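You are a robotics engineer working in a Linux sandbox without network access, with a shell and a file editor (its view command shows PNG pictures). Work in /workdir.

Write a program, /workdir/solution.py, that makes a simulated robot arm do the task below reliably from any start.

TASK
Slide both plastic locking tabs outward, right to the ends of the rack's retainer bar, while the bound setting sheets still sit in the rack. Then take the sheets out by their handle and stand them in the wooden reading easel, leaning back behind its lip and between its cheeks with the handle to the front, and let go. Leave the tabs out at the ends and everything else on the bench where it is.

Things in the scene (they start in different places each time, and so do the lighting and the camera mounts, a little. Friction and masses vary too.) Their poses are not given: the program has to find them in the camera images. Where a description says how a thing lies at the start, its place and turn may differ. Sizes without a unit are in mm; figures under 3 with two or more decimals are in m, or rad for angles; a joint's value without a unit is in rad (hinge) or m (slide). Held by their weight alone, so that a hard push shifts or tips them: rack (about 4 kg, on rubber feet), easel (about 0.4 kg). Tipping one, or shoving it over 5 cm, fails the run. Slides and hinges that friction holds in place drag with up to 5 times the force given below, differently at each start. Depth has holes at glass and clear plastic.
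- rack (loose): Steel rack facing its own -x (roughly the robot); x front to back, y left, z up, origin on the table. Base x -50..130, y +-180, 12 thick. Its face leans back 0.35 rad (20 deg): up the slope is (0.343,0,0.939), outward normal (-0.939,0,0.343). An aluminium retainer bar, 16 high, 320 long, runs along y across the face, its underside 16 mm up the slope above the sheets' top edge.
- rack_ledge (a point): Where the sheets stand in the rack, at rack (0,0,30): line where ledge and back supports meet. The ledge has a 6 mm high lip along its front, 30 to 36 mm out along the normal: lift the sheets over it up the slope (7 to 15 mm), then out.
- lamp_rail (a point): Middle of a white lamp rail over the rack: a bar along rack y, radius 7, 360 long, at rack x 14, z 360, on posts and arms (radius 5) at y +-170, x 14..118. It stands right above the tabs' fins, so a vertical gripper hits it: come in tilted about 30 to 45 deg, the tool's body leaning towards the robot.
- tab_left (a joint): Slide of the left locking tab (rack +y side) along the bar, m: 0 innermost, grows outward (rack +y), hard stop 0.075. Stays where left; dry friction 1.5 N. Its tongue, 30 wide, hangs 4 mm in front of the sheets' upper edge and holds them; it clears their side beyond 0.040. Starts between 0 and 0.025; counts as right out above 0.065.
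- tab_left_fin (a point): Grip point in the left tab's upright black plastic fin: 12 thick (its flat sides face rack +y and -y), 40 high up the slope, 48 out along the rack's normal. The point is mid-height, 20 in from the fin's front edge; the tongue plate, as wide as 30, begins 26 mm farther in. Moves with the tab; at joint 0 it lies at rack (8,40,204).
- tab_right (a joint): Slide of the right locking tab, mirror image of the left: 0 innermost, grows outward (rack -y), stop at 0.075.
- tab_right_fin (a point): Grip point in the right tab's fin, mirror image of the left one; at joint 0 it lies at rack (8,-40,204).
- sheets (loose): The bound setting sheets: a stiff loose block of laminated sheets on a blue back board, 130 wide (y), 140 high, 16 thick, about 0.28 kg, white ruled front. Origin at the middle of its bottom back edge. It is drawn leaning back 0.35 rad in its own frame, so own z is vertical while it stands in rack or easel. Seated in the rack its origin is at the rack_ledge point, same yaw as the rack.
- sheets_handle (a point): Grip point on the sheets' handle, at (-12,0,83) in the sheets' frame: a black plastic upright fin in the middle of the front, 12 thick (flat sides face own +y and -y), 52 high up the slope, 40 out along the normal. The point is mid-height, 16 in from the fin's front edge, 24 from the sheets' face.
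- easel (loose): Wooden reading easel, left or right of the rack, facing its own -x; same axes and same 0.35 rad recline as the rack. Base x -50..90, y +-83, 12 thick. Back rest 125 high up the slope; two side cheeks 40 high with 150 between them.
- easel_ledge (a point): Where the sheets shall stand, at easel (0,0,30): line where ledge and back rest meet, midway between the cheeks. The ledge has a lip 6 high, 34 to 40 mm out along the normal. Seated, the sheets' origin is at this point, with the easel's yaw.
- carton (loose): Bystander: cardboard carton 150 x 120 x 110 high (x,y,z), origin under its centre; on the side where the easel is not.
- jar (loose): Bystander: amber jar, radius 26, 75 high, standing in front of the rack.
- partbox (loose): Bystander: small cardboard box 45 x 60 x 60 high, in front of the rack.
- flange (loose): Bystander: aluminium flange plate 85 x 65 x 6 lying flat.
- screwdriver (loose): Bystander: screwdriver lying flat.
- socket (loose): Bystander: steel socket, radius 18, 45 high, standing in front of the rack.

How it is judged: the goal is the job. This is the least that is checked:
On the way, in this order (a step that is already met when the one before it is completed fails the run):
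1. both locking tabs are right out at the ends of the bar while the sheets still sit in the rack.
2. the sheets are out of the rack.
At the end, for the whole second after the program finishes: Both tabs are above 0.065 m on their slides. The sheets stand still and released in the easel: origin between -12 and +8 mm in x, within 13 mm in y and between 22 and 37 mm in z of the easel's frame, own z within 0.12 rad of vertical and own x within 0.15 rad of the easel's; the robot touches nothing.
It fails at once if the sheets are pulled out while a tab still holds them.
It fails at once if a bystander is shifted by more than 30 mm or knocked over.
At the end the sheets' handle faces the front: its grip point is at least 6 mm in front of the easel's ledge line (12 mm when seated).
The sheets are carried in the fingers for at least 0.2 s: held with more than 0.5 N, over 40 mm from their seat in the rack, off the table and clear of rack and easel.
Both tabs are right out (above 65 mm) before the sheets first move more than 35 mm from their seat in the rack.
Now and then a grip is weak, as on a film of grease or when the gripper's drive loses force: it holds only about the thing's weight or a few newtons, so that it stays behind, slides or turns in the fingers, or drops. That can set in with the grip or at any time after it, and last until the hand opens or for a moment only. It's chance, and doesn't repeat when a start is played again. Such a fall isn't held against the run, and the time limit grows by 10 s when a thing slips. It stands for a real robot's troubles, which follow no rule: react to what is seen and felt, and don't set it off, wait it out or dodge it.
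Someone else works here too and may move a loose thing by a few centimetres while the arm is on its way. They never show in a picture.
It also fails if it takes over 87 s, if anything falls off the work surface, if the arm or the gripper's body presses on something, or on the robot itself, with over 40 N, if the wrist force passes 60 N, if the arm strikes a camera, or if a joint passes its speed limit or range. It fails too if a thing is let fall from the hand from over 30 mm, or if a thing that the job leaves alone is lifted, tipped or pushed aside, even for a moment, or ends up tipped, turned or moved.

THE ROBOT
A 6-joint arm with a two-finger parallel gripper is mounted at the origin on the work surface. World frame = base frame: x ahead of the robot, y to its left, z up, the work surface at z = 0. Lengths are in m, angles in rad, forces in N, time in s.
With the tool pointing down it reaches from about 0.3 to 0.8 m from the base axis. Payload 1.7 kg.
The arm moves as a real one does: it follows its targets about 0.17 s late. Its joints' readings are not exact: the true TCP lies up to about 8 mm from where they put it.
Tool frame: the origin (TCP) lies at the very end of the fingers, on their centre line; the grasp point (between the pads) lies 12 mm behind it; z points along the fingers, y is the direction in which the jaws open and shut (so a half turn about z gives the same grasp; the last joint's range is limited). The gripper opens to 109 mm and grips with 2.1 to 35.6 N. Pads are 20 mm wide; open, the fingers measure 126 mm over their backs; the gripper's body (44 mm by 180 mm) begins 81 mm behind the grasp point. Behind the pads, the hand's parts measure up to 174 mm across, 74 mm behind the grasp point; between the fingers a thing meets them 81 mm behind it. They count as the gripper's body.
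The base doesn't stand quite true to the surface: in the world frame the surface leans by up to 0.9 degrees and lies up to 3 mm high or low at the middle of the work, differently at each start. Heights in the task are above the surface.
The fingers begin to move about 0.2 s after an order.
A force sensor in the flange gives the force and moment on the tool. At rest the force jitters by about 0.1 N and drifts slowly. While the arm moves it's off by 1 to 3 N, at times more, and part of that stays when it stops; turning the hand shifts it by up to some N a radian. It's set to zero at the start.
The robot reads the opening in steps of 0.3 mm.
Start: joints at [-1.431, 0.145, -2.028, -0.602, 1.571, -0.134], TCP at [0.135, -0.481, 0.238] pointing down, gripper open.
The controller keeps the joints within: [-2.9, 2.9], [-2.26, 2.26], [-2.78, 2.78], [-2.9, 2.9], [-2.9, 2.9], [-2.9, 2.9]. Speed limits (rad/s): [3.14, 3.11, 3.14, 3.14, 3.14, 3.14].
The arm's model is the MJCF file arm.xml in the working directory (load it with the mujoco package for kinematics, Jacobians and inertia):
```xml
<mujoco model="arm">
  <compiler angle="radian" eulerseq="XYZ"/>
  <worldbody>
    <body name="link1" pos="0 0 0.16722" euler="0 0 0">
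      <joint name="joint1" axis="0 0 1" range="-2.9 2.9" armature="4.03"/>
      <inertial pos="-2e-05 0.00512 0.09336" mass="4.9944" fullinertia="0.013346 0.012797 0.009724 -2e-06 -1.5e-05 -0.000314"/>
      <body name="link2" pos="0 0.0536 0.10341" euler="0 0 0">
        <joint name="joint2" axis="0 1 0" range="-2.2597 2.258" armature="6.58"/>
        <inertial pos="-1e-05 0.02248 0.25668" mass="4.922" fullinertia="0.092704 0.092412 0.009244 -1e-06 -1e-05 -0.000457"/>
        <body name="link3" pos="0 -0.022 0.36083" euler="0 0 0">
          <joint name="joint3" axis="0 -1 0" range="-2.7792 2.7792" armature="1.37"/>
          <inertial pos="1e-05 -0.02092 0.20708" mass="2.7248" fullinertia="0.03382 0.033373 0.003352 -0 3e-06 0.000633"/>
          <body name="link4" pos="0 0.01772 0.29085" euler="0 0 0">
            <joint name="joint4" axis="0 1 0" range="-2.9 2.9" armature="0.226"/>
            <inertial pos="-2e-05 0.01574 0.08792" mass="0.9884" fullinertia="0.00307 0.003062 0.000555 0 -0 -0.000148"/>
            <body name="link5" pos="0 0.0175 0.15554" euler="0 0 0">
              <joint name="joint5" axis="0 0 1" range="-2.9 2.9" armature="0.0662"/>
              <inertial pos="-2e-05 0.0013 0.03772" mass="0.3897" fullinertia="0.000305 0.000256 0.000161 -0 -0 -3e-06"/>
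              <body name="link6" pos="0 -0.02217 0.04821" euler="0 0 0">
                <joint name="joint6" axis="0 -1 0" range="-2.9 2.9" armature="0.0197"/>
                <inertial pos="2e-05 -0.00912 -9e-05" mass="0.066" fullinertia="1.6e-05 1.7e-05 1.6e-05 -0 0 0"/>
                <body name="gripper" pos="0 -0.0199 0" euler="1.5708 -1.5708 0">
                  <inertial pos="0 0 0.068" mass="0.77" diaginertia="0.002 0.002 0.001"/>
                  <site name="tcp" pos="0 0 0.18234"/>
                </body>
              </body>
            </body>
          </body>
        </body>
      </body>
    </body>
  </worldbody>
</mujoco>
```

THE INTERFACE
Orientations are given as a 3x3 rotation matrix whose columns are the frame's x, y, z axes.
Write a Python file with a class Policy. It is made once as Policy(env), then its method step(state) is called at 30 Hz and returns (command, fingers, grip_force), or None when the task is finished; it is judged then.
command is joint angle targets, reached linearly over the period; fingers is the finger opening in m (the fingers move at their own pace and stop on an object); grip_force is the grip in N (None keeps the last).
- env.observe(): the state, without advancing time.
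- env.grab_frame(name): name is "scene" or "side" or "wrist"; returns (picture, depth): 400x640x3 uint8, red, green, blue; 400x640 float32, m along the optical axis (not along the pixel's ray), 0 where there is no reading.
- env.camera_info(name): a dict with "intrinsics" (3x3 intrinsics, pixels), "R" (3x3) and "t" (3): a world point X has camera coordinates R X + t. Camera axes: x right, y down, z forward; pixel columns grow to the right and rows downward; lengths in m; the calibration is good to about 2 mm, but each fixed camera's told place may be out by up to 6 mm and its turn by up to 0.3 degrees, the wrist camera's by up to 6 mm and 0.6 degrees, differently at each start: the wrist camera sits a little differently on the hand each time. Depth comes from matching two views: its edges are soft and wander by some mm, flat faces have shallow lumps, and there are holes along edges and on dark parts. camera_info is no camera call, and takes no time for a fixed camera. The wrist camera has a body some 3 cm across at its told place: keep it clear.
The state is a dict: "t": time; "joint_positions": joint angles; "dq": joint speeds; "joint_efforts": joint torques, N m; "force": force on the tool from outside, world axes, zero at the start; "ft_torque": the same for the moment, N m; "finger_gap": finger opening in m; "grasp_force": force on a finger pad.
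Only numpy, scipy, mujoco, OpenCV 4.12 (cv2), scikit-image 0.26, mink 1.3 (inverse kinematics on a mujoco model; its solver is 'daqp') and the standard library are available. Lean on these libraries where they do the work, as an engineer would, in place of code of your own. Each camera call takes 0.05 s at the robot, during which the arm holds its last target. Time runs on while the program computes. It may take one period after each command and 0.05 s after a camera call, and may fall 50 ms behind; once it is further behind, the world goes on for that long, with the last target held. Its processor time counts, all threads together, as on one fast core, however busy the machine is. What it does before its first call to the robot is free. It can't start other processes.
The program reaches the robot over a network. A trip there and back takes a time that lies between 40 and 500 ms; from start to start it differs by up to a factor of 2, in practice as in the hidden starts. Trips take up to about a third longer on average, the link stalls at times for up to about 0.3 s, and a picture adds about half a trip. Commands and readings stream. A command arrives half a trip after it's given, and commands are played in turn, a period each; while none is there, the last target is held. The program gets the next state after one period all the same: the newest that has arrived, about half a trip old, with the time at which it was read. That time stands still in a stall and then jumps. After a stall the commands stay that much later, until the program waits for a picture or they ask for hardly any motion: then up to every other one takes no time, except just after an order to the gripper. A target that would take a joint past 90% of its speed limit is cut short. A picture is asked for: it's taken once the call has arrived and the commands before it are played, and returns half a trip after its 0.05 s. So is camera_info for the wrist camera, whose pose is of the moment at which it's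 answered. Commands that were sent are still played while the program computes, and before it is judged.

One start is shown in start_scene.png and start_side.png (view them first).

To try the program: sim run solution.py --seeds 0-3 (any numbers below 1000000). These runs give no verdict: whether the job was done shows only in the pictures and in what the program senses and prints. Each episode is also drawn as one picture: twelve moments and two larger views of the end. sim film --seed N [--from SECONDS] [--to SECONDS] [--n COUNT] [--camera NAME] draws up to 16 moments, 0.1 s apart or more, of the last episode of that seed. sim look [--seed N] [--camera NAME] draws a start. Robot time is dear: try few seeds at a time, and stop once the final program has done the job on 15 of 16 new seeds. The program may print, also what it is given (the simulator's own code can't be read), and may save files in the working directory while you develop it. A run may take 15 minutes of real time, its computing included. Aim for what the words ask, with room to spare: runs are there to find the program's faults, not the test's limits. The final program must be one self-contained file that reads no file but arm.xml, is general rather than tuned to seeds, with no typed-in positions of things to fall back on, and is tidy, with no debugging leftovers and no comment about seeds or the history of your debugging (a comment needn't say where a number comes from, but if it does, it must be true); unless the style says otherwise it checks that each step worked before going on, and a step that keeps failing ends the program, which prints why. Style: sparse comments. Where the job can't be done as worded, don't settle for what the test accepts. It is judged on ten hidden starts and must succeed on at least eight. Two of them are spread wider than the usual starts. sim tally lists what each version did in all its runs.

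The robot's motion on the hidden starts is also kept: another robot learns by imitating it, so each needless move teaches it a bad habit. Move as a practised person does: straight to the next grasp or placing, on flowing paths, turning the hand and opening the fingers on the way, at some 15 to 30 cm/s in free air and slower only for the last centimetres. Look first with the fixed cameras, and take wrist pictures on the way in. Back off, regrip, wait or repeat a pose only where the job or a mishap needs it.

View /workdir/start_scene.png

View /workdir/start_side.png

```bash
cd /workdir; ls -la; cat arm.xml; sim --help; nproc; python -V; pip list 2>/dev/null
```

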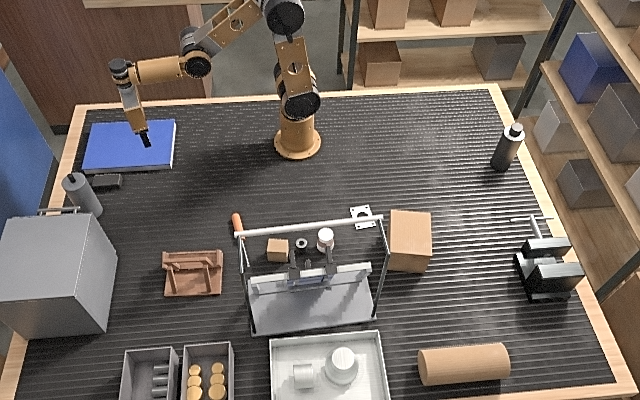

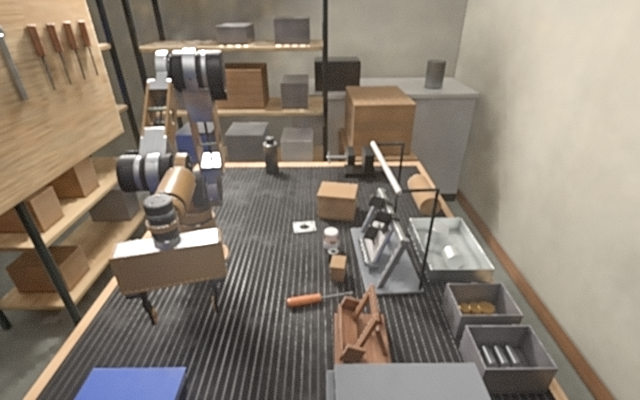

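```text
total 844
drwxr-xr-x  3 agent agent   4096 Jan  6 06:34 .
drwxr-xr-x 23 root  root    4096 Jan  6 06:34 ..
-rw-r--r--  1 agent agent   2083 Jan  1  1970 arm.xml
drwxr-xr-x  2 agent agent   4096 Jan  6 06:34 pics
-rw-r--r--  1 agent agent 463295 Jan  1  1970 start_scene.png
-rw-r--r--  1 agent agent 377804 Jan  1  1970 start_side.png
<mujoco model="arm">
  <compiler angle="radian" eulerseq="XYZ"/>
  <worldbody>
    <body name="link1" pos="0 0 0.16722" euler="0 0 0">
      <joint name="joint1" axis="0 0 1" range="-2.9 2.9" armature="4.03"/>
      <inertial pos="-2e-05 0.00512 0.09336" mass="4.9944" fullinertia="0.013346 0.012797 0.009724 -2e-06 -1.5e-05 -0.000314"/>
      <body name="link2" pos="0 0.0536 0.10341" euler="0 0 0">
        <joint name="joint2" axis="0 1 0" range="-2.2597 2.258" armature="6.58"/>
        <inertial pos="-1e-05 0.02248 0.25668" mass="4.922" fullinertia="0.092704 0.092412 0.009244 -1e-06 -1e-05 -0.000457"/>
        <body name="link3" pos="0 -0.022 0.36083" euler="0 0 0">
          <joint name="joint3" axis="0 -1 0" range="-2.7792 2.7792" armature="1.37"/>
          <inertial pos="1e-05 -0.02092 0.20708" mass="2.7248" fullinertia="0.03382 0.033373 0.003352 -0 3e-06 0.000633"/>
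          <body name="link4" pos="0 0.01772 0.29085" euler="0 0 0">
            <joint name="joint4" axis="0 1 0" range="-2.9 2.9" armature="0.226"/>
            <inertial pos="-2e-05 0.01574 0.08792" mass="0.9884" fullinertia="0.00307 0.003062 0.000555 0 -0 -0.000148"/>
            <body name="link5" pos="0 0.0175 0.15554" euler="0 0 0">
              <joint name="joint5" axis="0 0 1" range="-2.9 2.9" armature="0.0662"/>
              <inertial pos="-2e-05 0.0013 0.03772" mass="0.3897" fullinertia="0.000305 0.000256 0.000161 -0 -0 -3e-06"/>
              <body name="link6" pos="0 -0.02217 0.04821" euler="0 0 0">
                <joint name="joint6" axis="0 -1 0" range="-2.9 2.9" armature="0.0197"/>
                <inertial pos="2e-05 -0.00912 -9e-05" mass="0.066" fullinertia="1.6e-05 1.7e-05 1.6e-05 -0 0 0"/>
                <body name="gripper" pos="0 -0.0199 0" euler="1.5708 -1.5708 0">
                  <inertial pos="0 0 0.068" mass="0.77" diaginertia="0.002 0.002 0.001"/>
                  <site name="tcp" pos="0 0 0.18234"/>
                </body>
              </body>
            </body>
          </body>
        </body>
      </body>
    </body>
  </worldbody>
</mujoco>usage: sim [-h] {run,look,film,tally} ...

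positional arguments:
  {run,look,film,tally}

options:
  -h, --help            show this help message and exit
4
Python 3.13.15
```

```bash
cd /workdir; for c in run look film tally; do sim $c --help; done; ls pics; python -c "import matplotlib; print('mpl')"; python -c "import PIL; print('pil')"
```

```text
usage: sim run [-h] [--seeds SEEDS] [--film] program

positional arguments:
  program

options:
  -h, --help     show this help message and exit
  --seeds SEEDS
  --film
usage: sim look [-h] [--seed SEED] [--camera CAMERA]

options:
  -h, --help       show this help message and exit
  --seed SEED
  --camera CAMERA
usage: sim film [-h] [--seed SEED] [--from START] [--to STOP] [--n N]
                [--camera CAMERA]

options:
  -h, --help       show this help message and exit
  --seed SEED
  --from START
  --to STOP
  --n N
  --camera CAMERA
usage: sim tally [-h] [program]

positional arguments:
  program

options:
  -h, --help  show this help message and exit
pil
Traceback (most recent call last):
  File "<string>", line 1, in <module>
    import matplotlib; print('mpl')
    ^^^^^^^^^^^^^^^^^
ModuleNotFoundError: No module named 'matplotlib'
```

```bash
cd /workdir; mkdir -p data; cat > grab.py <<'E'
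import numpy as np, pickle, time, os
class Policy:
    def __init__(s, env):
        s.env=env
        d={'state':env.observe()}
        for c in ('scene','side','wrist'):
            im,dp=env.grab_frame(c); d[c]=(im,dp,env.camera_info(c)); print(c, env.observe()['t'])
        n=len([f for f in os.listdir('data') if f.startswith('start')])
        pickle.dump(d,open(f'data/start_{time.time():.3f}.pkl','wb'))
        print(d['state']); print([d[c][2] for c in ('scene','side','wrist')])
    def step(s,state): return None
E
sim run grab.py --seeds 0-1; ls data pics
```

```text
seed 0: ran (2.39 s)
  peaks (forces smoothed over 0.04 s; joint_speed as a share of its limit): {'wrist_N': 0.07, 'joint_speed': 0.0}
  printed:
    scene 0.2167
    side 0.55
    wrist 1.0083
    {'t': 0.0, 'joint_positions': array([-1.43100551,  0.14559189, -2.02910372, -0.60192532,  1.57080324,
           -0.13401878]), 'dq': array([ 6.39309014e-04, -3.96166825e-04, -1.39903257e-03, -2.22027729e-05,
           -1.44119636e-03, -2.44411524e-04]), 'joint_efforts': array([-1.81857724e-02, -2.40439563e+01,  1.29869599e+01, -3.22091927e+00,
           -1.31307649e-02,  1.96517881e-02]), 'force': array([0., 0., 0.]), 'ft_torque': array([-8.10958058e-05, -1.14104390e-03,  6.90229319e-04]), 'grasp_force': 0.0, 'finger_gap': 0.108861}
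    [{'intrinsics': array([[499.55446954,   0.        , 317.56202857],
           [  0.        , 499.55446954, 203.24746359],
           [  0.        ,   0.        ,   1.        ]]), 'R': array([[ 0.08000937,  0.99670117,  0.01361162],
           [ 0.80302615, -0.05636013, -0.59327273],
           [-0.59054847,  0.05839786, -0.80488645]]), 't': array([-0.05550792, -0.2097442 ,  1.86181502])}, {'intrinsics': array([[350.5933863 ,   0.        , 320.42846083],
           [  0.        , 350.5933863 , 202.96795935],
           [  0.        ,   0.        ,   1.        ]]), 'R': array([[ 0.9999322 , -0.00861031,  0.00783993],
           [ 0.00280109, -0.47563735, -0.87963701],
           [ 0.01130291,  0.87959933, -0.47558098]]), 't': array([-0.43940835,  0.19276984,  1.23557767])}, {'intrinsics': array([[398.04656495,   0.        , 320.25010148],
           [  0.        , 398.04656495, 199.50330287],
           [  0.        ,   0.        ,   1.        ]]), 'R': array([[-9.63328430e-01, -2.68324828e-01,  3.50638958e-04],
           [-2.59645410e-01,  9.32496042e-01,  2.51068500e-01],
           [-6.76948815e-02,  2.41770382e-01, -9.67969258e-01]]), 't': array([0.01307872, 0.45100512, 0.53053312])}]
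seed 1: ran (2.38 s)
  peaks (forces smoothed over 0.04 s; joint_speed as a share of its limit): {'wrist_N': 0.08, 'joint_speed': 0.0}
  printed:
    scene 0.2
    side 0.5167
    wrist 0.9917
    {'t': 0.0, 'joint_positions': array([-1.43100467,  0.14561014, -2.02908268, -0.60193441,  1.5707976 ,
           -0.13399559]), 'dq': array([-0.00036682,  0.00031037, -0.00115195,  0.0005378 ,  0.00152639,
            0.00115639]), 'joint_efforts': array([  0.26651818, -17.35218892,  17.13944149,  -3.20784583,
             0.05190366,   0.0458286 ]), 'force': array([0., 0., 0.]), 'ft_torque': array([0.01322535, 0.00881639, 0.00498346]), 'grasp_force': 0.0, 'finger_gap': 0.108861}
    [{'intrinsics': array([[499.55446954,   0.        , 317.56202857],
           [  0.        , 499.55446954, 203.24746359],
           [  0.        ,   0.        ,   1.        ]]), 'R': array([[ 0.11252336,  0.99363802,  0.00468867],
           [ 0.78491778, -0.08599168, -0.61360371],
           [-0.60929679,  0.07272497, -0.78960022]]), 't': array([-0.07791783, -0.20753452,  1.83758435])}, {'intrinsics': array([[350.5933863 ,   0.        , 320.42846083],
           [  0.        , 350.5933863 , 202.96795935],
           [  0.        ,   0.        ,   1.        ]]), 'R': array([[ 0.99898282, -0.02568254, -0.03706393],
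           [-0.04492198, -0.49542242, -0.86748985],
           [ 0.00391704,  0.86827244, -0.4960722 ]]), 't': array([-0.4296486 ,  0.21311693,  1.23475021])}, {'intrinsics': array([[398.04656495,   0.        , 320.25010148],
           [  0.        , 398.04656495, 199.50330287],
           [  0.        ,   0.        ,   1.        ]]), 'R': array([[-9.63330607e-01, -2.68316965e-01,  3.84559512e-04],
           [-2.59642851e-01,  9.32547756e-01,  2.50878999e-01],
           [-6.76737118e-02,  2.41579571e-01, -9.68018378e-01]]), 't': array([0.01302291, 0.45139916, 0.5305809 ])}]
2 run
data:
start_1799217311.124.pkl
start_1799217311.288.pkl

pics:
```

```bash
cd /workdir; sim run grab.py --seeds 2-11 | grep -E "^seed|wrist [0-9]"; ls data; cat > v.py <<'E'
import pickle,glob,cv2,numpy as np
fs=sorted(glob.glob('data/start_*'))
D=[pickle.load(open(f,'rb')) for f in fs]
for c in ('scene','side'):
    ims=[d[c][0] for d in D]
    cv2.imwrite(f'pics/all_{c}.png',np.vstack([np.hstack(ims[i:i+3]) for i in range(0,12,3)])[...,::-1])
d=D[0]
rows=[]
for c in ('scene','side','wrist'):
    dp=d[c][1]; v=cv2.applyColorMap(np.clip((dp-dp[dp>0].min())/(1.2 if c!='wrist' else .6)*255,0,255).astype(np.uint8),cv2.COLORMAP_TURBO); v[dp==0]=0
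    rows.append(np.hstack([d[c][0][...,::-1],v]))
cv2.imwrite('pics/d0.png',np.vstack(rows))
E
python v.py
```

View /workdir/pics/all_scene.png

View /workdir/pics/all_side.png

View /workdir/pics/d0.png

```text
seed 2: ran (2.45 s)
    wrist 1.0667
seed 3: ran (2.06 s)
    wrist 0.7083
seed 4: ran (1.99 s)
    wrist 0.65
seed 5: ran (2.26 s)
    wrist 0.8917
seed 6: ran (2.09 s)
    wrist 0.7333
seed 7: ran (2.09 s)
    wrist 0.7333
seed 8: ran (2.17 s)
    wrist 0.8083
seed 9: ran (2.07 s)
    wrist 0.7083
seed 10: ran (2.08 s)
    wrist 0.7333
seed 11: ran (2.4 s)
    wrist 0.9833
start_1799217311.124.pkl
start_1799217311.288.pkl
start_1799217331.923.pkl
start_1799217331.946.pkl
start_1799217332.387.pkl
start_1799217332.706.pkl
start_1799217338.175.pkl
start_1799217338.615.pkl
start_1799217339.054.pkl
start_1799217339.170.pkl
start_1799217344.617.pkl
start_1799217345.539.pkl
```

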